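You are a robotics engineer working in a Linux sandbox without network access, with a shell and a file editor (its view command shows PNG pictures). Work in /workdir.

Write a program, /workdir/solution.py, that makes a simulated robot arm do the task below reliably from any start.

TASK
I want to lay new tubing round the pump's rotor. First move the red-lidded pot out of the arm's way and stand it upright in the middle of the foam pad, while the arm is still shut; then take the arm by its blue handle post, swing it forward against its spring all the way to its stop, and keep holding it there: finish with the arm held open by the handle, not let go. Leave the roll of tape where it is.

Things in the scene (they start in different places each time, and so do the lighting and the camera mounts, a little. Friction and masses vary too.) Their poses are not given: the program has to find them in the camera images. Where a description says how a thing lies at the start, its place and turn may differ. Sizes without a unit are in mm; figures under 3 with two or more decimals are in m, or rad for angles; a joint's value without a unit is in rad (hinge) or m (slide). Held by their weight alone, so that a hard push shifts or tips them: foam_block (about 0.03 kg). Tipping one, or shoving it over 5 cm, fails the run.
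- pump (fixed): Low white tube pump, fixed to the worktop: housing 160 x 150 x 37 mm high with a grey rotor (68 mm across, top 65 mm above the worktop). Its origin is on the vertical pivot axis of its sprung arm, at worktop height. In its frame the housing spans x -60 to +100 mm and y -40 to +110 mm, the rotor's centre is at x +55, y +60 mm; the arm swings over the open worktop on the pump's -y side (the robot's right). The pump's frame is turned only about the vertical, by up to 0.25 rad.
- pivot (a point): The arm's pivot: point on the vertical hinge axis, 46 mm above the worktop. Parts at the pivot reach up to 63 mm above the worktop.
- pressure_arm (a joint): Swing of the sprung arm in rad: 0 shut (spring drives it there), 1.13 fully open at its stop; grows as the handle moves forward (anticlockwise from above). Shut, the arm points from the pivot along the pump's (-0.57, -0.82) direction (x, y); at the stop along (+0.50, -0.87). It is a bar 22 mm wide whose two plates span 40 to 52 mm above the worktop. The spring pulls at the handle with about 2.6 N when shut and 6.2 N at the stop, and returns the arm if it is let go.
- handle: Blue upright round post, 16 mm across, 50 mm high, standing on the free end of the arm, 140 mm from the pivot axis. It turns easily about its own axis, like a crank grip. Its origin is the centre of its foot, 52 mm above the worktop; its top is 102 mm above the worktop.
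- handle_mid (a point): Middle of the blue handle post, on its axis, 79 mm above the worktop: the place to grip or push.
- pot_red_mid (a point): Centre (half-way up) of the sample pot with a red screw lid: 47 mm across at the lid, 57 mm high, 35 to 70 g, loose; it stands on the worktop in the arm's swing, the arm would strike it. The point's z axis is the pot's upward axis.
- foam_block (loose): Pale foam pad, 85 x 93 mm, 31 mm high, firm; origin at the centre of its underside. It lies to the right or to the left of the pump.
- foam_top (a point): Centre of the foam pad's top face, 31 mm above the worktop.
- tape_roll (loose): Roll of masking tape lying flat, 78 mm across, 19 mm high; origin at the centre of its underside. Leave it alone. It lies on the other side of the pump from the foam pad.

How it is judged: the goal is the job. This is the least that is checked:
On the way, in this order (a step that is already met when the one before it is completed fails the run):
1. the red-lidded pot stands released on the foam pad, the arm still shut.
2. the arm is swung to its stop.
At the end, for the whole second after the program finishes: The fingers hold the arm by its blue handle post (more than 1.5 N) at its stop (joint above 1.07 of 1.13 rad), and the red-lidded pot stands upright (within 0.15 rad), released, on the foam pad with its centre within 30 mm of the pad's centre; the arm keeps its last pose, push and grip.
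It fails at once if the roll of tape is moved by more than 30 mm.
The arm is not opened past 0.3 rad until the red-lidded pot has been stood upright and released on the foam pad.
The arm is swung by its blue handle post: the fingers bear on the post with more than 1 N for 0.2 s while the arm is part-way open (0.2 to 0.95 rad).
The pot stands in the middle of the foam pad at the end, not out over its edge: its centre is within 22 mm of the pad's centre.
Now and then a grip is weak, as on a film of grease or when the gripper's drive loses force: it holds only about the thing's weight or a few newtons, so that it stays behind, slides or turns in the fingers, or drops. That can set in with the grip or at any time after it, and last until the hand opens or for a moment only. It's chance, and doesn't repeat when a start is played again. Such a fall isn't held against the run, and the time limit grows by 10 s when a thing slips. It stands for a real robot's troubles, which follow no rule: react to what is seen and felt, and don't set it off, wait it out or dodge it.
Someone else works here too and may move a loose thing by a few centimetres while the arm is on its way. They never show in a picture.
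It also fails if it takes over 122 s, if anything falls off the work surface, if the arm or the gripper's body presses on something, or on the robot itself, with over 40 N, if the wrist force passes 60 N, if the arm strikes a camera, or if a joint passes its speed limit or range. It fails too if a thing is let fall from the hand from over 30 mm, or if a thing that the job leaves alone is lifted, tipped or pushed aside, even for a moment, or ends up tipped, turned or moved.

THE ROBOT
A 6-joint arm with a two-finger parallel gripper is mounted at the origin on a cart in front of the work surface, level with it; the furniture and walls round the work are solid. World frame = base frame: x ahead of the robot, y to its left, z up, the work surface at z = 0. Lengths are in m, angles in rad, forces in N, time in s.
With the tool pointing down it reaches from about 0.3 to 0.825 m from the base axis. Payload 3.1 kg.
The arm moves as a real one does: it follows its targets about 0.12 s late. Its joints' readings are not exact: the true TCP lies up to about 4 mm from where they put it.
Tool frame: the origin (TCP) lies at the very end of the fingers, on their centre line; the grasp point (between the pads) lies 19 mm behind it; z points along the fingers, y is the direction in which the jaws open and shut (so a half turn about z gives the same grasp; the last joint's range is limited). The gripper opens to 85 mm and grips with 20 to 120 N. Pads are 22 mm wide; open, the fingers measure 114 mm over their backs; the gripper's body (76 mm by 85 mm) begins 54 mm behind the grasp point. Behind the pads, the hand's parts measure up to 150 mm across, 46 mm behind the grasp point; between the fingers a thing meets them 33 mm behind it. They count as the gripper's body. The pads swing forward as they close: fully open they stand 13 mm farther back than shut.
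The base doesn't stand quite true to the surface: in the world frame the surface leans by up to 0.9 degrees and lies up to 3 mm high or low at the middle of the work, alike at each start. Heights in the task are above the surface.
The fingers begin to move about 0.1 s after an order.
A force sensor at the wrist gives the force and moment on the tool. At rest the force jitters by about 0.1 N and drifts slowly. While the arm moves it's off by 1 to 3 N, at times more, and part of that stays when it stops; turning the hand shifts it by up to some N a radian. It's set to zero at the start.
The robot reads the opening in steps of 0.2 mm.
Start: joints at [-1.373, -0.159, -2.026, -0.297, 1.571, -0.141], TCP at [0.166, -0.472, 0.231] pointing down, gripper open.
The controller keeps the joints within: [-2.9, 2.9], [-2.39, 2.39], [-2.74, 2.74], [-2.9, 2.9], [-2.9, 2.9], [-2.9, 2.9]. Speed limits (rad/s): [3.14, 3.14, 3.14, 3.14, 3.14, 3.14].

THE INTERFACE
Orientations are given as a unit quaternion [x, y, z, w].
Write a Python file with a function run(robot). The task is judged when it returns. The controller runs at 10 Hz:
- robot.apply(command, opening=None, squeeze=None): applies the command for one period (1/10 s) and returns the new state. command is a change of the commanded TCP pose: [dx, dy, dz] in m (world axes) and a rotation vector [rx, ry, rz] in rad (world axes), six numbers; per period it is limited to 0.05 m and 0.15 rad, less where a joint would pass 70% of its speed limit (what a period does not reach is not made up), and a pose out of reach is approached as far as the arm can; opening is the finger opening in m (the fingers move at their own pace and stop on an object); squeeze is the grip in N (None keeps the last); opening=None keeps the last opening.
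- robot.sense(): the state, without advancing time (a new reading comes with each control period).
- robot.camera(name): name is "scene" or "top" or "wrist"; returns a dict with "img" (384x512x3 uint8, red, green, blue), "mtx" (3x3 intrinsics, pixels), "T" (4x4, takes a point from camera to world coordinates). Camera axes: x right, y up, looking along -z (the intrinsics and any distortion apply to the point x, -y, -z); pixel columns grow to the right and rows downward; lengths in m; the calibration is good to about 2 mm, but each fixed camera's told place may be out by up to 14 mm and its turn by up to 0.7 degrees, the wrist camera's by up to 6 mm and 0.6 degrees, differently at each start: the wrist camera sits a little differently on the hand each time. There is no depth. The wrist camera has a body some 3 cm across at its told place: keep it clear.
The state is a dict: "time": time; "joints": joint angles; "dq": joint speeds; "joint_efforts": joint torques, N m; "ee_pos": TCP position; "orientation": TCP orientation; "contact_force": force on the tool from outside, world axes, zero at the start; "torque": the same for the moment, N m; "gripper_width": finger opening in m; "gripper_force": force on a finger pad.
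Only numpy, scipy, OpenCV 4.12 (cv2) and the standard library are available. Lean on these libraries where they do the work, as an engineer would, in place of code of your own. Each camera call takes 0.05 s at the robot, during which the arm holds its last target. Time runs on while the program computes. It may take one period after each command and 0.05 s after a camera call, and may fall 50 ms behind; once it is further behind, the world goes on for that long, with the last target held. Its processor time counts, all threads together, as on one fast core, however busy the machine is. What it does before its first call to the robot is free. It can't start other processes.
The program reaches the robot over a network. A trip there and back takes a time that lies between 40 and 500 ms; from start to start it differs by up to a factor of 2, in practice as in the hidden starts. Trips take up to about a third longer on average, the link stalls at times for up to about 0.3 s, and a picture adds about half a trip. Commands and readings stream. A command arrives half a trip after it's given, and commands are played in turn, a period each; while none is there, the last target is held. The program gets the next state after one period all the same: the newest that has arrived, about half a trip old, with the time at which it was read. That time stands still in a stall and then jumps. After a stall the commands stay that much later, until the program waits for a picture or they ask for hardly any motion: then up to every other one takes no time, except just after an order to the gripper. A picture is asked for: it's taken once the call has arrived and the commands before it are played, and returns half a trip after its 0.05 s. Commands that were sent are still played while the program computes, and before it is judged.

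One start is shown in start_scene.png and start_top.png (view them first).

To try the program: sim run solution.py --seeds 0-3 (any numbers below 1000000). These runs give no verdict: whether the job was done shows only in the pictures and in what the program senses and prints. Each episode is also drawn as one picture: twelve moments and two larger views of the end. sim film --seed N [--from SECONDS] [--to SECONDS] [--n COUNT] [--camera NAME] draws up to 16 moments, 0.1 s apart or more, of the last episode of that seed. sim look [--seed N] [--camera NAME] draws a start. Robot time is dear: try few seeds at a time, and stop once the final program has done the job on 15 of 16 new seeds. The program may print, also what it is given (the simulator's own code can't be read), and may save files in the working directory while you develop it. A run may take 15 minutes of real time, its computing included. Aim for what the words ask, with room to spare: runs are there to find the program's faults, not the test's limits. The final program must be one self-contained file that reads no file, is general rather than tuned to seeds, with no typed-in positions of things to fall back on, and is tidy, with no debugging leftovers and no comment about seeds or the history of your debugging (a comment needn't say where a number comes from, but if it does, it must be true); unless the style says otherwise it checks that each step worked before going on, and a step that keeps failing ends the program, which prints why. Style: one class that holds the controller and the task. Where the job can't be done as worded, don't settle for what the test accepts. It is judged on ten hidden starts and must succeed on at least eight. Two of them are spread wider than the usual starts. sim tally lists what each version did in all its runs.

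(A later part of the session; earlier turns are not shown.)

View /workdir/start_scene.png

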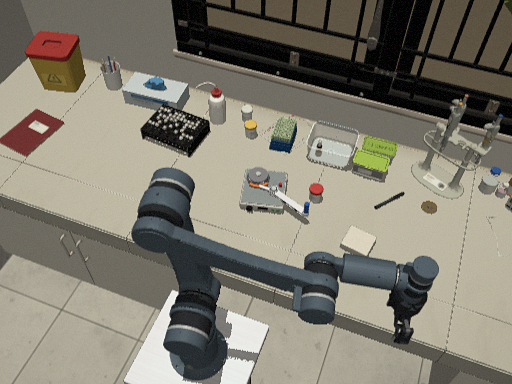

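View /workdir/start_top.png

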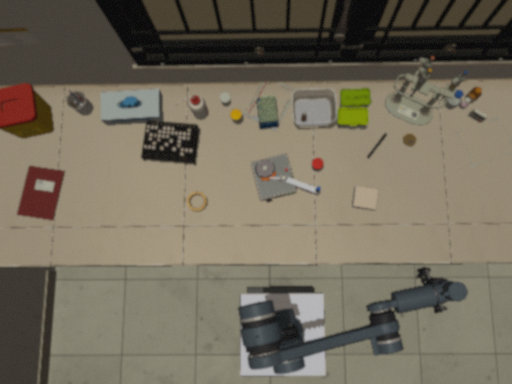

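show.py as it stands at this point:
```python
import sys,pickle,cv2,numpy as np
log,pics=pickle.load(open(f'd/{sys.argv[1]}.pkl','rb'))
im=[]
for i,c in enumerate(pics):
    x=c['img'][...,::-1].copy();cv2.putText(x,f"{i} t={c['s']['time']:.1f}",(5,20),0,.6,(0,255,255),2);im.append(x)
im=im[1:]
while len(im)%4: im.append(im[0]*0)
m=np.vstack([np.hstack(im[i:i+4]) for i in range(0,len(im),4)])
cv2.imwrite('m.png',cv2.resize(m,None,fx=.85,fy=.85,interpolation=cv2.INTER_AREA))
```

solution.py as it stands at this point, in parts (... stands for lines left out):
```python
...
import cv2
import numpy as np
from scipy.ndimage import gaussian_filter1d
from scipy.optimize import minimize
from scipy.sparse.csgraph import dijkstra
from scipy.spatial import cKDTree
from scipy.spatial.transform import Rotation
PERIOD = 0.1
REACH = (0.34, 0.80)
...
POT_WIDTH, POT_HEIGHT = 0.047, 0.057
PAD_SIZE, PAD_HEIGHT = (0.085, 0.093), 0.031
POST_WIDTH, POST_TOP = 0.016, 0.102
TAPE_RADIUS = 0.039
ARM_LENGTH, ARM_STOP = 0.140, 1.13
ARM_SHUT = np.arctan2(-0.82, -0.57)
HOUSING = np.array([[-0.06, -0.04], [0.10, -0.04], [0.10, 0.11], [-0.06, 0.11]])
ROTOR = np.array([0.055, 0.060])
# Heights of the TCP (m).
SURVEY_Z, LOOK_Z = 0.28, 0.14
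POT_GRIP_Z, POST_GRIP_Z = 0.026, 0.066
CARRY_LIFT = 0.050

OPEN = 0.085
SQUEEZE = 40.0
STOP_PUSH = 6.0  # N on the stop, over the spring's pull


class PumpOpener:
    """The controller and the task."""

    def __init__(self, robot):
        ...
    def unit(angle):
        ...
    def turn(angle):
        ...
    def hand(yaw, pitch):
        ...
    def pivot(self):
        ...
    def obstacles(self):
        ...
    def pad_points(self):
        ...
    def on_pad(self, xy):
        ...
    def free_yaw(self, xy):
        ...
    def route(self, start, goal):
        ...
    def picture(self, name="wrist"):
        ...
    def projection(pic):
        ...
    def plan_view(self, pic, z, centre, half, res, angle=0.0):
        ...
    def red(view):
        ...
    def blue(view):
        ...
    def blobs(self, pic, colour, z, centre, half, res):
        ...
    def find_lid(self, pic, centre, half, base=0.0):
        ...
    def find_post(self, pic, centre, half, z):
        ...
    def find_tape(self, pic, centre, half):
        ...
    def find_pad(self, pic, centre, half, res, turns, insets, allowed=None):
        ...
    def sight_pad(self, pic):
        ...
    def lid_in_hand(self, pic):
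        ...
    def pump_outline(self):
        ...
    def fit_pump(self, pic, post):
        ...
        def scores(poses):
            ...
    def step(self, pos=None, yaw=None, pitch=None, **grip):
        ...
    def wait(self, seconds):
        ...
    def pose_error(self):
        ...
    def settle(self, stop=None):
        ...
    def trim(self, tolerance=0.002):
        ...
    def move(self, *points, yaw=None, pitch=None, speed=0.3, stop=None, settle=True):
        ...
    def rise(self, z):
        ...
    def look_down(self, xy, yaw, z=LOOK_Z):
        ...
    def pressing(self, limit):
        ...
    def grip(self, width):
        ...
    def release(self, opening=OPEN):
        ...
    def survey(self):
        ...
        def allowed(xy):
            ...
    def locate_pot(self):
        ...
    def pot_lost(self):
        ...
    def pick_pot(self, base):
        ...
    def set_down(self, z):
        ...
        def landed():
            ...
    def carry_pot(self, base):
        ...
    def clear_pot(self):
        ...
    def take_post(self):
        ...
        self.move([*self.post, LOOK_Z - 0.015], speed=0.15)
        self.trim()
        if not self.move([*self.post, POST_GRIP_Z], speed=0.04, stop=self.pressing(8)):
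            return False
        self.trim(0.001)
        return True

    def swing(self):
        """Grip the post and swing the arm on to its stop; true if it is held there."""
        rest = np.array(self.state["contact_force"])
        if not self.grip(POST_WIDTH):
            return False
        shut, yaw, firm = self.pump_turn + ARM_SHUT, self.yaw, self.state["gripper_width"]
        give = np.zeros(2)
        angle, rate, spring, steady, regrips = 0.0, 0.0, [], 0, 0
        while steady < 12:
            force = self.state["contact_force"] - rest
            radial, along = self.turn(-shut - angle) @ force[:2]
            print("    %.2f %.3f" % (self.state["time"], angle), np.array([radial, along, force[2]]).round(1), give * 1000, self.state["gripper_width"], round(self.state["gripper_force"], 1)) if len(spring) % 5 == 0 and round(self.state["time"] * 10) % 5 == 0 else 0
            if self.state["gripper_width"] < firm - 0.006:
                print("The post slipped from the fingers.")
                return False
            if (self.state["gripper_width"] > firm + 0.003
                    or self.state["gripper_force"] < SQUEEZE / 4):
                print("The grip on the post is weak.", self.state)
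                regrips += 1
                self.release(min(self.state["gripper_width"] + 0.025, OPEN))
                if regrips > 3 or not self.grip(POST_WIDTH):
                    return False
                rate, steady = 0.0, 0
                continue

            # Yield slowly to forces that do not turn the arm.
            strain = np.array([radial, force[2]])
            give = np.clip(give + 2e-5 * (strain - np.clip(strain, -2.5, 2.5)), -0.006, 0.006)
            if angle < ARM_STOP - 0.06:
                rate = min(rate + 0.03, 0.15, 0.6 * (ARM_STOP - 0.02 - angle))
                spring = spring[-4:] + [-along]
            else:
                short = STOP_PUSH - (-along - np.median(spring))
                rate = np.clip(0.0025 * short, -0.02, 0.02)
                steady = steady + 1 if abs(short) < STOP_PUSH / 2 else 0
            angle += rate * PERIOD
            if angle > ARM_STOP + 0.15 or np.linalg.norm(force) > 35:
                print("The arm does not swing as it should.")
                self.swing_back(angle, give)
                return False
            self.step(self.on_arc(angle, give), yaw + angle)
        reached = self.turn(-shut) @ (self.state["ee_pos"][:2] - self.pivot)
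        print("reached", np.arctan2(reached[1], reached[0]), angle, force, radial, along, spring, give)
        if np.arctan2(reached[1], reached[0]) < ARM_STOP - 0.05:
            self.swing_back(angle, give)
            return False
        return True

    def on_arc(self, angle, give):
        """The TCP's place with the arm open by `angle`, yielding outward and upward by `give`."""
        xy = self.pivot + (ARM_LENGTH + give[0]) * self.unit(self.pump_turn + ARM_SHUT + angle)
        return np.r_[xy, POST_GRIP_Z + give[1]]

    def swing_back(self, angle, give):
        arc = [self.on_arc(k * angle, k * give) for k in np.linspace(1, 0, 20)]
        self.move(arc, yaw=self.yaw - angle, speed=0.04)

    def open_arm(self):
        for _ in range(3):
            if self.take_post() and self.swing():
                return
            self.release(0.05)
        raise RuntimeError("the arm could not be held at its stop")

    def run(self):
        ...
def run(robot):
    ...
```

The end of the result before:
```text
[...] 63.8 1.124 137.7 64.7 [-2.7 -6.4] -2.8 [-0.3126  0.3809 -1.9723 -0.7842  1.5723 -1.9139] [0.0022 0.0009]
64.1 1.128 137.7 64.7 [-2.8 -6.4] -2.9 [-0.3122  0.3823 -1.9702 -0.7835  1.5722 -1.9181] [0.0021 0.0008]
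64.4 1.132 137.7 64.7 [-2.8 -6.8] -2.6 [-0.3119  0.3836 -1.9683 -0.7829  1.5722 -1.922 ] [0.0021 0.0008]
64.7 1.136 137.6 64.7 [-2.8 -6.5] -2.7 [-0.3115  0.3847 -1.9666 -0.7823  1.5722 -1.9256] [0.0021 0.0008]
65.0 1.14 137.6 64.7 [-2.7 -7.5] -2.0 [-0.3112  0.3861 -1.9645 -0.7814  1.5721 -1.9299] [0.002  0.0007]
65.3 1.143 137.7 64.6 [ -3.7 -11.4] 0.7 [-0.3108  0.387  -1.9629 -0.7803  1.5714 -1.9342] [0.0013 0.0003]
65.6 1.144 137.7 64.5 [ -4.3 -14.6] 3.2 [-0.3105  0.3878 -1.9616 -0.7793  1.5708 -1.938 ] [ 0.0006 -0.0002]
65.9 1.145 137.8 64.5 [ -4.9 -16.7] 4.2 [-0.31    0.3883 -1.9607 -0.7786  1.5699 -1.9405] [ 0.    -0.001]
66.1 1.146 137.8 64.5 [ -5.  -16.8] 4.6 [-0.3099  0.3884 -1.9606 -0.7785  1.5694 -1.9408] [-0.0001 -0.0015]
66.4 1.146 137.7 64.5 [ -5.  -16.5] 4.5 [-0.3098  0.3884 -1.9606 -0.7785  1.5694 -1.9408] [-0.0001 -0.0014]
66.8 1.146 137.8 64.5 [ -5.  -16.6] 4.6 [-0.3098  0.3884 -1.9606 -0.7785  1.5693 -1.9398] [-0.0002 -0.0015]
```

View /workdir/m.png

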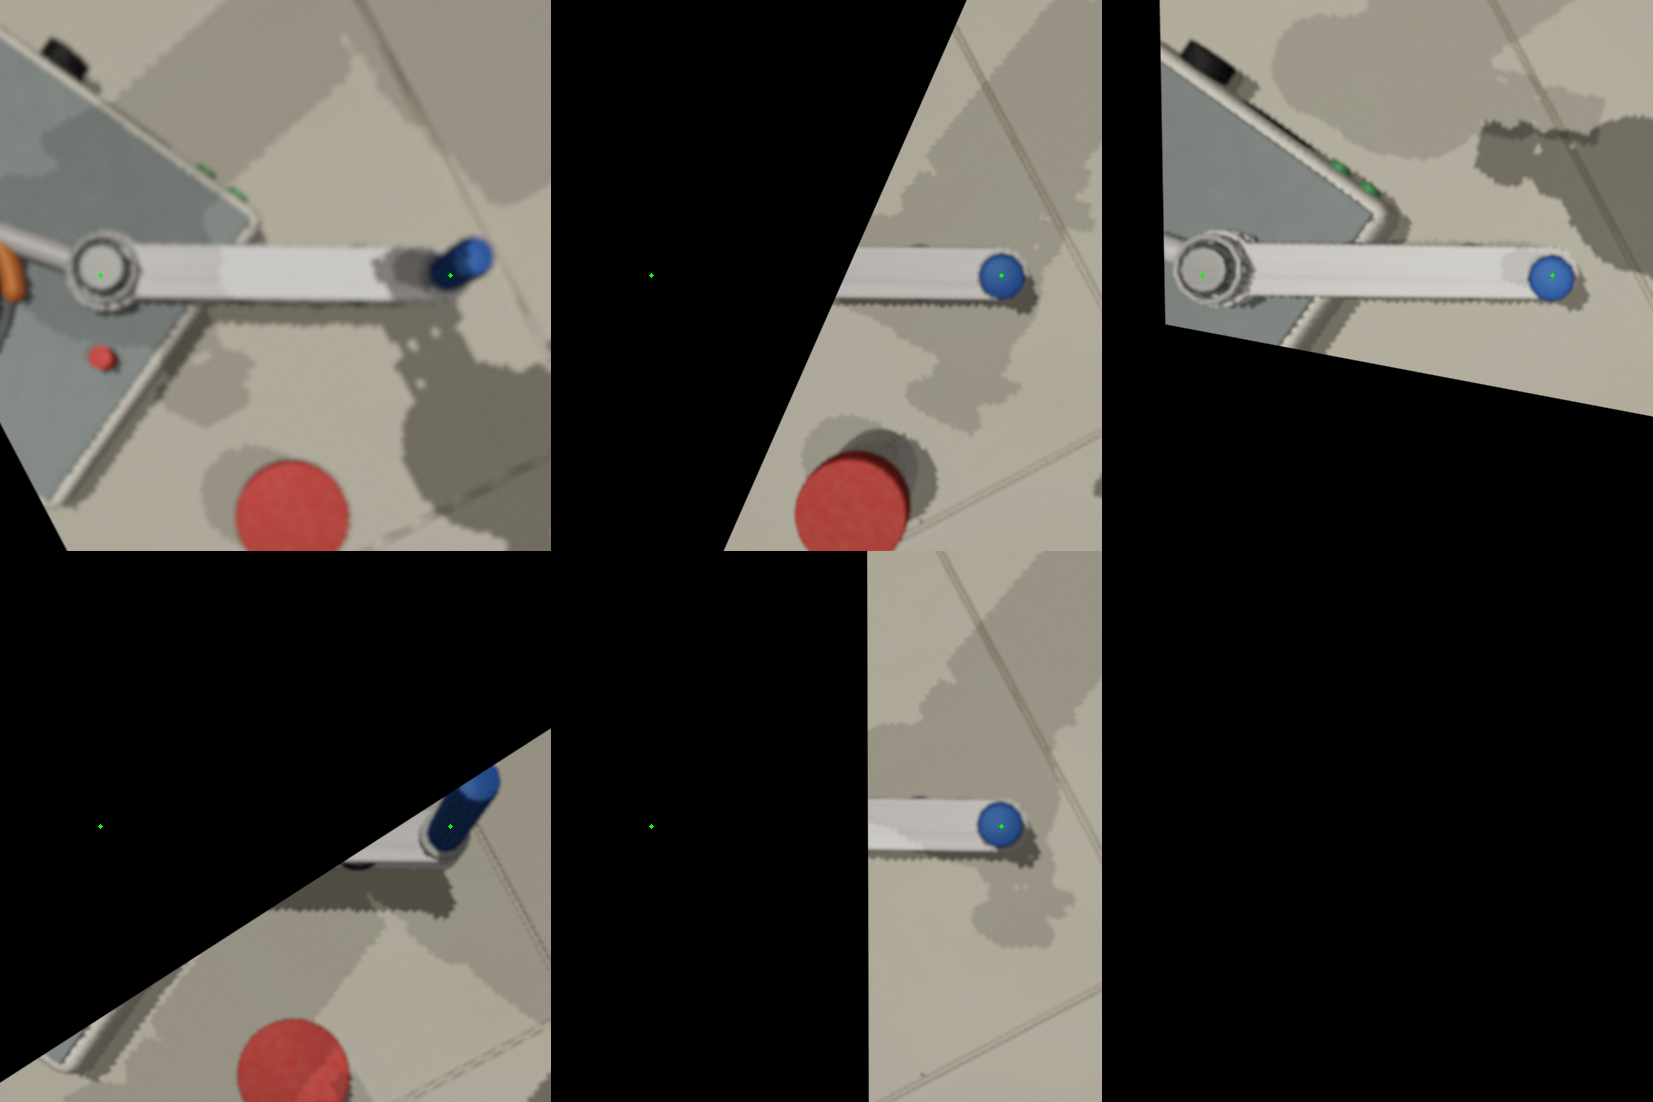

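```bash
cd /workdir; python3 - <<'E'
s=open('solution.py').read()
def rep(a,b):
    global s
    assert s.count(a)==1,(a,s.count(a))
    s=s.replace(a,b)
a=s.index('    def swing(self)');b=s.index('    def on_arc')
s=s[:a]+'''    def arm_angle(self):
        """The swing of the gripped arm, from the TCP's reading."""
        x, y = self.turn(-self.pump_turn - ARM_SHUT) @ (self.state["ee_pos"][:2] - self.pivot)
        return np.arctan2(y, x)

    def swing(self):
        """Grip the post and swing the arm on to its stop; true if it is held there."""
        rest = np.array(self.state["contact_force"])
        if not self.grip(POST_WIDTH):
            return False
        shut, yaw = self.pump_turn + ARM_SHUT, self.yaw
        give, spring = np.zeros(2), []
        angle, rate, steady, regrips = 0.0, 0.0, 0, 0
        while steady < 12:
            width = self.state["gripper_width"]
            if width < POST_WIDTH - 0.007:
                print("The post slipped from the fingers.")
                return False
            if width > POST_WIDTH + 0.003 or self.state["gripper_force"] < SQUEEZE / 4:
                # The spring keeps the post against the rear finger while the grip is renewed.
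                print("The grip on the post is weak.", self.state)
                regrips += 1
                self.release(min(width + 0.025, OPEN))
                if regrips > 3 or not self.grip(POST_WIDTH):
                    break
                rate, steady = 0.0, 0

            # Yield slowly to the forces that do not turn the arm.
            force = self.state["contact_force"] - rest
            radial, along = self.turn(-shut - angle) @ force[:2]
            strain = np.array([radial, force[2]])
            give = np.clip(give + 2e-5 * (strain - np.clip(strain, -3, 3)), -0.008, 0.008)

            # Swing briskly, then creep until the stop is felt over the spring's pull.
            if angle < ARM_STOP - 0.05:
                spring = spring[-4:] + [-along]
            push = -along - np.median(spring)
            if push > STOP_PUSH and self.arm_angle() > ARM_STOP - 0.03:
                rate, steady = (-0.01 if push > 15 else 0.0), steady + 1
            elif -along > 25 or np.linalg.norm(force) > 40 or angle > ARM_STOP + 0.15:
                print("The arm does not swing as it should.")
                break
            else:
                rate, steady = min(rate + 0.03, np.clip(ARM_STOP - angle, 0.015, 0.15)), 0
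            angle += rate * PERIOD
            self.step(self.on_arc(angle, give), yaw + angle)
        else:
            print("reached", self.arm_angle(), angle, force, radial, along, push, give)
            return True
        arc = [self.on_arc(k * angle, k * give) for k in np.linspace(1, 0, 20)]
        self.move(arc, yaw=yaw, speed=0.04)
        return False

'''+s[b:]
a=s.index('    def swing_back');b=s.index('    def open_arm')
s=s[:a]+s[b:]
rep("STOP_PUSH = 6.0","STOP_PUSH = 4.0")
open('solution.py','w').write(s)
E
cat solution.py wrap.py > dev.py; sim run dev.py --seeds 2-7 | tee out.txt
```

```text
seed 2: ran (64.08 s, 0.19 s of it while the program computed)
  peaks (forces smoothed over 0.04 s; joint_speed as a share of its limit): {'wrist_N': 22.51, 'joint_speed': 0.45}; upsets: ['foam_block was moved 19 mm at 29.8 s']
  printed:
      fit [ 0.001  -0.0004] 4.8987476109109166e-05
    pump 0.7261798977851868 [ 0.4289 -0.0116] -0.4466202492228787
    post [ 0.4342 -0.0108] [-0.0046 -0.0018]
    top [-0.0109 -0.0059]
    pad 0.9756404 [0.542  0.4446] [ 0.532  -0.0699] [ 0.5201 -0.3329]
    pot [ 0.5323 -0.0701] [ 0.0003 -0.0002] 0.0 15.65
    offset [-0.0097 -0.5147]
      check [-0.0008  0.0025]
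      sag 0.0 40.985700488090515
      pad 0.5896604 [ 0.0142 -0.0137] 2.792526803190927
      sag 0.0 7.771397978067398 0.07657638262714657 31.4917
      down -0.008392459289790613
      pad 0.97294474 [ 0.0019 -0.0007] 2.792526803190927
    pot [0.5592 0.4312] [ 0.0007 -0.0002] 0.031 42.2917
    offset [0.0011 0.001 ]
    post [-0.0001  0.0001]
    reached 1.1391717366828447 1.1387132073694302 [-16.7411   3.9872   3.8242] -5.388353936229008 -16.344049420874807 10.379437154313425 [-0.005  -0.0031]
    Done: the pot stands on the pad and the arm is held at its stop.
    log a2464f
seed 3: ran (77.95 s, 0.33 s of it while the program computed)
  peaks (forces smoothed over 0.04 s; joint_speed as a share of its limit): {'wrist_N': 17.23, 'joint_speed': 0.47}; upsets: ['foam_block was moved 25 mm at 41.2 s']
  printed:
      fit [ 0.0016 -0.0006] 0.0035970052492838803
    pump 0.5415934324264526 [ 0.4693 -0.1114] 0.0364947806949011
    post [ 0.471  -0.1124] [ 0.0003 -0.0003]
    top [0.0012 0.0135]
    pad 0.95610344 [0.486 0.42 ] [ 0.5642 -0.1262] [ 0.5862 -0.3315]
    pot [ 0.5655 -0.1275] [ 0.0013 -0.0013] 0.0 13.625
    offset [ 0.0795 -0.5475]
      check [ 0.0005 -0.0006]
    The pot slipped from the fingers.
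    pot [ 0.5647 -0.1269] [ 0.0004 -0.0026] 0.0 27.3583
    offset [ 0.0787 -0.5469]
      check [ 0.0004 -0.0005]
      sag 0.0 41.016549468040466
      pad 0.9028261 [-0.008  0.02 ] 0.0
      sag 0.0 41.12159013748169 0.0756457597349467 44.3167
      down 0.0018002315534806565
      pad 0.8903398 [0. 0.] 0.0
    pot [0.4819 0.4416] [0.0015 0.0001] 0.031 54.2917
    offset [0.0039 0.0016]
    post [-0.      0.0002]
    reached 1.1336129333720413 1.1432132073694303 [-16.694    2.2917   4.1351] -10.96704119748572 -12.793227689695765 7.038793697717078 [-0.0035 -0.0027]
    Done: the pot stands on the pad and the arm is held at its stop.
    log 8bcc3c
seed 4: ran (64.68 s, 0.35 s of it while the program computed)
  peaks (forces smoothed over 0.04 s; joint_speed as a share of its limit): {'wrist_N': 18.94, 'joint_speed': 0.51}
  printed:
      fit [0.0032 0.0023] -0.010955541539855066
    pump 0.7465694546699524 [0.4975 0.0467] -0.1557816256122291
    post [0.5007 0.0471] [0.0009 0.0002]
    top [ 0.0184 -0.0027]
    pad 0.9491415 [ 0.522 -0.328] [0.6099 0.0116] [0.5404 0.3903]
    pot [0.6107 0.0097] [ 0.0008 -0.0019] 0.0 14.7917
    offset [0.0887 0.3377]
      check [ 0.0019 -0.003 ]
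      sag 0.0 41.038148403167725
      pad 0.7622987 [-0.004 -0.006] 0.0
      sag 0.0010746543467874958 41.09793484210968 0.09436770639088704 30.0
      down -0.004368951355673542
      pad 0.95352507 [0.002 0.   ] 0.0
    pot [ 0.5218 -0.3358] [ 0.0014 -0.0002] 0.031 41.0083
    offset [ 0.0018 -0.0018]
    post [-0.0003  0.0001]
    reached 1.1382572322369113 1.158213207369431 [-18.407   -0.2165   4.3927] -6.8831272142683595 -17.07300830749581 11.075089601368651 [-0.0044 -0.0008]
    Done: the pot stands on the pad and the arm is held at its stop.
    log c67d6e
seed 5: ran (71.72 s, 0.19 s of it while the program computed)
  peaks (forces smoothed over 0.04 s; joint_speed as a share of its limit): {'wrist_N': 24.19, 'joint_speed': 0.48}
  printed:
      fit [ 0.0009 -0.0001] -0.0023735914975170093
    pump 0.6989328861236572 [0.4842 0.0289] 0.3641815308918205
    post [0.4809 0.0295] [ 0.0041 -0.0022]
    top [0.0065 0.0008]
    pad 0.94206953 [0.3878 0.4174] [0.5737 0.0456] [ 0.4925 -0.2842]
    pot [0.5745 0.0443] [ 0.0008 -0.0013] 0.0 16.7
    offset [ 0.1867 -0.3731]
      check [ 0.0022 -0.0002]
      sag 0.0 40.96662998199463
      pad 0.7282488 [-0.0077  0.0022] 2.8623399732707004
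      sag 0.0 40.98248898983002 0.07625292454327107 35.5833
      down 0.0017267592326651732
      pad 0.89682055 [ 0.0019 -0.0006] 2.8623399732707004
    pot [0.3836 0.4214] [0.0012 0.0001] 0.031 47.0417
    offset [0.0015 0.0024]
    post [-0.0001 -0.    ]
    reached 1.13927188327447 1.13721320736943 [-17.6092  -3.3008   1.7299] -11.6599007428738 -13.602421178258098 7.31461251965803 [-0.0068 -0.0068]
    Done: the pot stands on the pad and the arm is held at its stop.
    log 22f497
seed 6: ran (74.75 s, 0.33 s of it while the program computed)
  peaks (forces smoothed over 0.04 s; joint_speed as a share of its limit): {'wrist_N': 22.09, 'joint_speed': 0.48}
  printed:
      fit [0.0008 0.0015] 0.00098687077667241
    pump 0.7043725252151489 [ 0.5043 -0.1979] 0.04542034493449491
    post [ 0.5075 -0.1969] [-0.0002 -0.0018]
    top [-0.0013  0.0039]
    pad 0.9209919 [0.4135 0.3465] [ 0.6366 -0.2011] [ 0.5537 -0.3351]
    pot [ 0.6376 -0.2018] [ 0.001  -0.0007] 0.0 16.1083
    offset [ 0.2241 -0.5483]
      check [ 0.0003 -0.0006]
      sag 0.0019366474354241825 41.00302755832672
      pad 0.6401192 [0.0056 0.0021] 0.3490658503988659
      sag 0.0019366474354241825 41.08936965465546 0.04379132294283388 35.7083
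      down 0.0021122110972738445
      pad 0.9783795 [0. 0.] 0.3490658503988659
    pot [0.4213 0.3498] [-0.0002 -0.0003] 0.031 46.2417
    offset [0.0022 0.0013]
    post [-0.0003  0.0003]
    reached 1.1481747043373012 1.1942132073694323 [-21.72     5.6112   4.3797] -17.361377730033116 -14.206548856912136 8.68104402381573 [-0.008  -0.0041]
    Done: the pot stands on the pad and the arm is held at its stop.
    log 33f07d
seed 7: ran (61.98 s, 0.38 s of it while the program computed)
  peaks (forces smoothed over 0.04 s; joint_speed as a share of its limit): {'wrist_N': 25.52, 'joint_speed': 0.52}
  printed:
      fit [-0.0001  0.0017] -0.0030145357078519806
    pump 0.741662859916687 [0.4998 0.0607] 0.11964752742111551
    post [0.5027 0.0597] [-0.0005  0.0017]
    top [-0.0055 -0.0036]
    pad 0.9714576 [ 0.5894 -0.3448] [0.6038 0.0654] [0.4925 0.3654]
    pot [0.6045 0.0652] [ 0.0007 -0.0002] 0.0 15.125
    offset [0.0151 0.4099]
      check [ 0.0009 -0.0009]
      sag 0.0 40.98712384700775
      pad 0.9450097 [-0.0082 -0.0003] 2.9321531433504737
      sag 0.0 41.01239025592804 0.07610713651890146 29.3083
      down -0.003129361992803871
      pad 0.9732791 [ 0.002  -0.0004] 2.9321531433504737
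    pot [ 0.5831 -0.3463] [-0.0004 -0.0002] 0.031 39.7
    offset [-0.0001 -0.0008]
    post [-0.0002  0.    ]
    reached 1.141121613621338 1.13421320736943 [-16.6239  -0.91     1.5192] -9.286654615240696 -13.818062704468153 8.169682124490604 [-0.008  -0.0076]
    Done: the pot stands on the pad and the arm is held at its stop.
    log 183efe
seed 2 drawn, picture: /workdir/pics/film_11_2.png
seed 3 drawn, picture: /workdir/pics/film_11_3.png
seed 4 drawn, picture: /workdir/pics/film_11_4.png
seed 5 drawn, picture: /workdir/pics/film_11_5.png
seed 6 drawn, picture: /workdir/pics/film_11_6.png
seed 7 drawn, picture: /workdir/pics/film_11_7.png
6 run
```

```bash
cd /workdir; cat > tr.py <<'E'
import sys,pickle,numpy as np
np.set_printoptions(precision=4,suppress=True,linewidth=200)
log,pics=pickle.load(open(f'd/{sys.argv[1]}.pkl','rb'))
for st,c,k in log[::int(sys.argv[4]) if len(sys.argv)>4 else 1]:
    if float(sys.argv[2])<st['time']<float(sys.argv[3]): print(round(st['time'],2),st['ee_pos'],st['contact_force'].round(1),round(st['gripper_width'],4),round(st['gripper_force'],1),k)
E
python3 tr.py a2464f 25 41 3; echo; python3 tr.py 8bcc3c 19 26 2; python3 show.py a2464f
```

View /workdir/m.png

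View /workdir/pics/film_11_6.png

```text
25.16 [ 0.5329 -0.0709  0.0784] [ 0.3  0.5 -0.7] 0.0471 7.9 {}
25.46 [ 0.5187 -0.0816  0.0765] [-0.6  0.6 -0.9] 0.0471 7.8 {}
25.81 [ 0.4798 -0.1119  0.0764] [-0.4  0.3 -0.8] 0.0471 7.8 {}
26.07 [ 0.4429 -0.1212  0.0768] [-0.8 -0.  -0.5] 0.0471 7.8 {}
26.37 [ 0.4008 -0.1177  0.0787] [-0.4  0.  -1.3] 0.0471 7.8 {}
26.68 [ 0.3633 -0.0954  0.0788] [-0.2  0.2 -1. ] 0.0471 7.8 {}
27.02 [ 0.3433 -0.0507  0.0788] [-0.9  0.5 -1.6] 0.0471 7.8 {}
27.32 [ 0.3422 -0.0064  0.0787] [-0.1  0.6 -1.2] 0.0471 7.8 {}
27.62 [0.3388 0.0386 0.0756] [-0.9 -0.2 -1.6] 0.0471 7.8 {}
27.92 [0.3385 0.0827 0.075 ] [-0.6  0.3 -1.3] 0.0471 7.8 {}
28.15 [0.339  0.1169 0.0752] [-0.7 -0.3 -1.1] 0.0471 7.8 {}
28.48 [0.3396 0.1646 0.0754] [ 0.4  0.5 -0.9] 0.0471 7.8 {}
28.8 [0.3403 0.2123 0.0757] [ 0.1  0.2 -0.7] 0.0471 7.8 {}
29.07 [0.3411 0.2527 0.0759] [ 0.3 -0.3 -1.1] 0.0471 7.8 {}
29.39 [0.3474 0.2996 0.0762] [ 0.1 -0.3 -0.7] 0.0471 7.8 {}
29.61 [0.3646 0.3284 0.0778] [-0.5  0.4 -0.6] 0.0471 7.8 {}
29.93 [0.3968 0.3621 0.0778] [-0.7 -1.  -1.3] 0.0471 7.8 {}
30.32 [0.4381 0.4028 0.0779] [ 0.3 -0.1 -1.3] 0.0471 7.8 {}
30.54 [0.4602 0.4251 0.0778] [-0.1  0.8 -1.7] 0.0471 7.8 {}
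30.91 [0.4697 0.4428 0.0766] [-0.2 -0.  -0.9] 0.0471 7.8 {}
31.64 [0.4693 0.4445 0.076 ] [-0.2  0.1 -1. ] 0.0471 7.8 {}
31.99 [0.4693 0.4446 0.076 ] [-0.1  0.1 -1. ] 0.0471 7.8 {}
32.35 [0.4831 0.4437 0.076 ] [-0.3  0.9 -0.5] 0.0471 7.8 {}
32.59 [0.5094 0.4384 0.0759] [-0.5 -0.2 -0.9] 0.0471 7.8 {}
32.88 [0.5405 0.4332 0.0759] [-0.5  0.3 -1.4] 0.0471 7.8 {}
33.26 [0.5564 0.4301 0.076 ] [-0.4  0.2 -0.8] 0.0471 7.8 {}
33.52 [0.5558 0.4313 0.076 ] [-0.6  0.2 -1. ] 0.0471 7.8 {}
33.83 [0.5555 0.4311 0.0741] [-0.4  0.5 -0.6] 0.0471 7.8 {}
34.12 [0.557  0.432  0.0706] [-0.2  0.3 -0.8] 0.0471 7.8 {}
34.42 [0.5567 0.4312 0.0678] [-0.5  0.5 -1. ] 0.0471 7.8 {}
34.73 [0.5563 0.4309 0.0656] [-0.   0.2 -0.8] 0.0471 7.8 {}
35.02 [0.5562 0.4309 0.0638] [-0.5  0.2 -1.1] 0.0471 7.8 {}
35.36 [0.5562 0.4309 0.0618] [-0.3  0.4 -0.9] 0.0471 7.8 {}
35.61 [0.5562 0.4309 0.0603] [-0.1  0.  -0.9] 0.0471 7.8 {}
35.94 [0.5564 0.4309 0.0586] [ 0.1  0.1 -0.3] 0.0471 7.8 {}
36.23 [0.5564 0.4309 0.0569] [-0.2  0.2  0.4] 0.0471 8.0 {}
36.54 [0.5562 0.4308 0.0548] [-0.4  0.2  0.7] 0.0471 7.8 {}
36.83 [0.5562 0.4308 0.0531] [-0.1  0.3  0.4] 0.0471 7.8 {}
37.1 [0.5562 0.4308 0.0515] [-0.1  0.2  0.6] 0.0471 7.8 {}
37.39 [0.5562 0.4308 0.0498] [-0.2  0.7  0.6] 0.0471 7.8 {}
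37.59 [0.5562 0.4308 0.0486] [-0.1  0.2  0.7] 0.0471 7.8 {}
37.98 [0.5573 0.4311 0.0485] [-3.1 -1.6  8.4] 0.0464 41.3 {}
38.33 [0.5582 0.4314 0.0485] [-4.9 -2.5 12.8] 0.0464 41.5 {}
38.65 [0.5585 0.4315 0.0485] [-4.8 -2.3 13.1] 0.0464 41.6 {}
38.93 [0.5584 0.4314 0.0485] [-4.8 -2.3 13.2] 0.0464 41.6 {}
39.21 [0.5559 0.43   0.0448] [-0.7  0.3 -0.7] 0.0812 0.0 {}
39.53 [0.5555 0.4303 0.0449] [-0.1  0.3 -0.5] 0.085 0.0 {}
39.8 [0.5551 0.4301 0.0485] [-0.4  0.3 -0.4] 0.085 0.0 {}
40.12 [0.5558 0.4305 0.0777] [-0.3  0.1 -0.4] 0.085 0.0 {}
40.45 [0.5564 0.4308 0.1203] [-0.2  0.7 -0.4] 0.085 0.0 {}
40.74 [0.5561 0.4309 0.1388] [-0.2  0.3 -0.2] 0.085 0.0 {}

19.11 [ 0.5653 -0.1251  0.0465] [-0.3 -0.  -0.6] 0.0854 0.0 {}
19.3 [ 0.5652 -0.1251  0.0432] [-0.2 -0.  -0.4] 0.0854 0.0 {}
19.53 [ 0.5652 -0.1251  0.0392] [-0.1 -0.2 -0.5] 0.0854 0.0 {}
19.73 [ 0.5652 -0.125   0.036 ] [-0.1  0.  -0.4] 0.0854 0.0 {}
19.94 [ 0.5652 -0.1251  0.0323] [-0.4  0.1 -0.3] 0.0854 0.0 {}
20.11 [ 0.5652 -0.1251  0.03  ] [-0.4 -0.2 -0.7] 0.0854 0.0 {}
20.32 [ 0.5651 -0.125   0.0264] [-0.6  0.1 -0.8] 0.0854 0.0 {}
20.54 [ 0.5652 -0.125   0.025 ] [-0.2  0.1 -0.6] 0.0854 0.0 {'opening': 0.0, 'squeeze': 40.0}
20.75 [ 0.5652 -0.1251  0.025 ] [-0.5  0.  -0.7] 0.0854 0.0 {}
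20.88 [ 0.5652 -0.1251  0.025 ] [-0.3  0.2 -0.8] 0.0854 0.0 {}
21.12 [ 0.5652 -0.1251  0.025 ] [-0.3  0.1 -0.7] 0.0615 0.0 {}
21.35 [ 0.5653 -0.1256  0.0253] [-0.4 -0.2  0.6] 0.0462 41.2 {}
22.02 [ 0.5654 -0.1252  0.0251] [-0.3 -0.1 -0.6] 0.0473 3.7 {}
22.29 [ 0.5654 -0.1252  0.0251] [-0.4 -0.3 -0.5] 0.0473 3.7 {}
22.53 [ 0.5642 -0.1248  0.0245] [ 0.4 -0.3 -0.8] 0.0473 3.8 {}
22.73 [ 0.5626 -0.1242  0.0354] [ 0.1  0.3 -0.7] 0.0473 3.3 {}
22.92 [ 0.5632 -0.1244  0.0502] [-0.3  0.3 -0.5] 0.0471 3.4 {}
23.11 [ 0.5647 -0.1245  0.0656] [-0.7  0.2 -0.8] 0.0212 0.0 {'opening': 0.085}
23.32 [ 0.5652 -0.1247  0.0744] [ 0.1 -0.1 -0.5] 0.0 0.0 {}
23.53 [ 0.5651 -0.1247  0.0746] [-0.1 -0.1 -0.8] 0.0059 0.0 {}
23.73 [ 0.5652 -0.1247  0.0748] [-0.   0.1 -0.6] 0.0357 0.0 {}
23.93 [ 0.5652 -0.1249  0.0748] [-0.3  0.3 -0.7] 0.0642 0.0 {}
24.07 [ 0.5652 -0.125   0.0749] [-0.2  0.1 -0.6] 0.0841 0.0 {}
24.32 [ 0.5652 -0.125   0.0749] [-0.3  0.1 -0.7] 0.085 0.0 {}
24.52 [ 0.5652 -0.125   0.0749] [-0.1  0.1 -0.6] 0.085 0.0 {}
24.72 [ 0.5649 -0.1249  0.0767] [-0.  -0.1 -1. ] 0.085 0.0 {}
24.82 [ 0.565  -0.1249  0.082 ] [-0.3  0.3 -1.5] 0.085 0.0 {}
25.12 [ 0.5655 -0.1251  0.1109] [ 0.1  0.5 -0.9] 0.085 0.0 {}
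25.3 [ 0.5657 -0.1251  0.1306] [ 0.  -0.2  0. ] 0.085 0.0 {}
25.53 [ 0.5648 -0.1248  0.1385] [-0.2 -0.1 -1.1] 0.085 0.0 {}
25.73 [ 0.5584 -0.1213  0.1453] [-0.1  0.3 -1.1] 0.085 0.0 {}
25.93 [ 0.5381 -0.0944  0.1541] [ 0.  -0.2 -0.4] 0.085 0.0 {}
```

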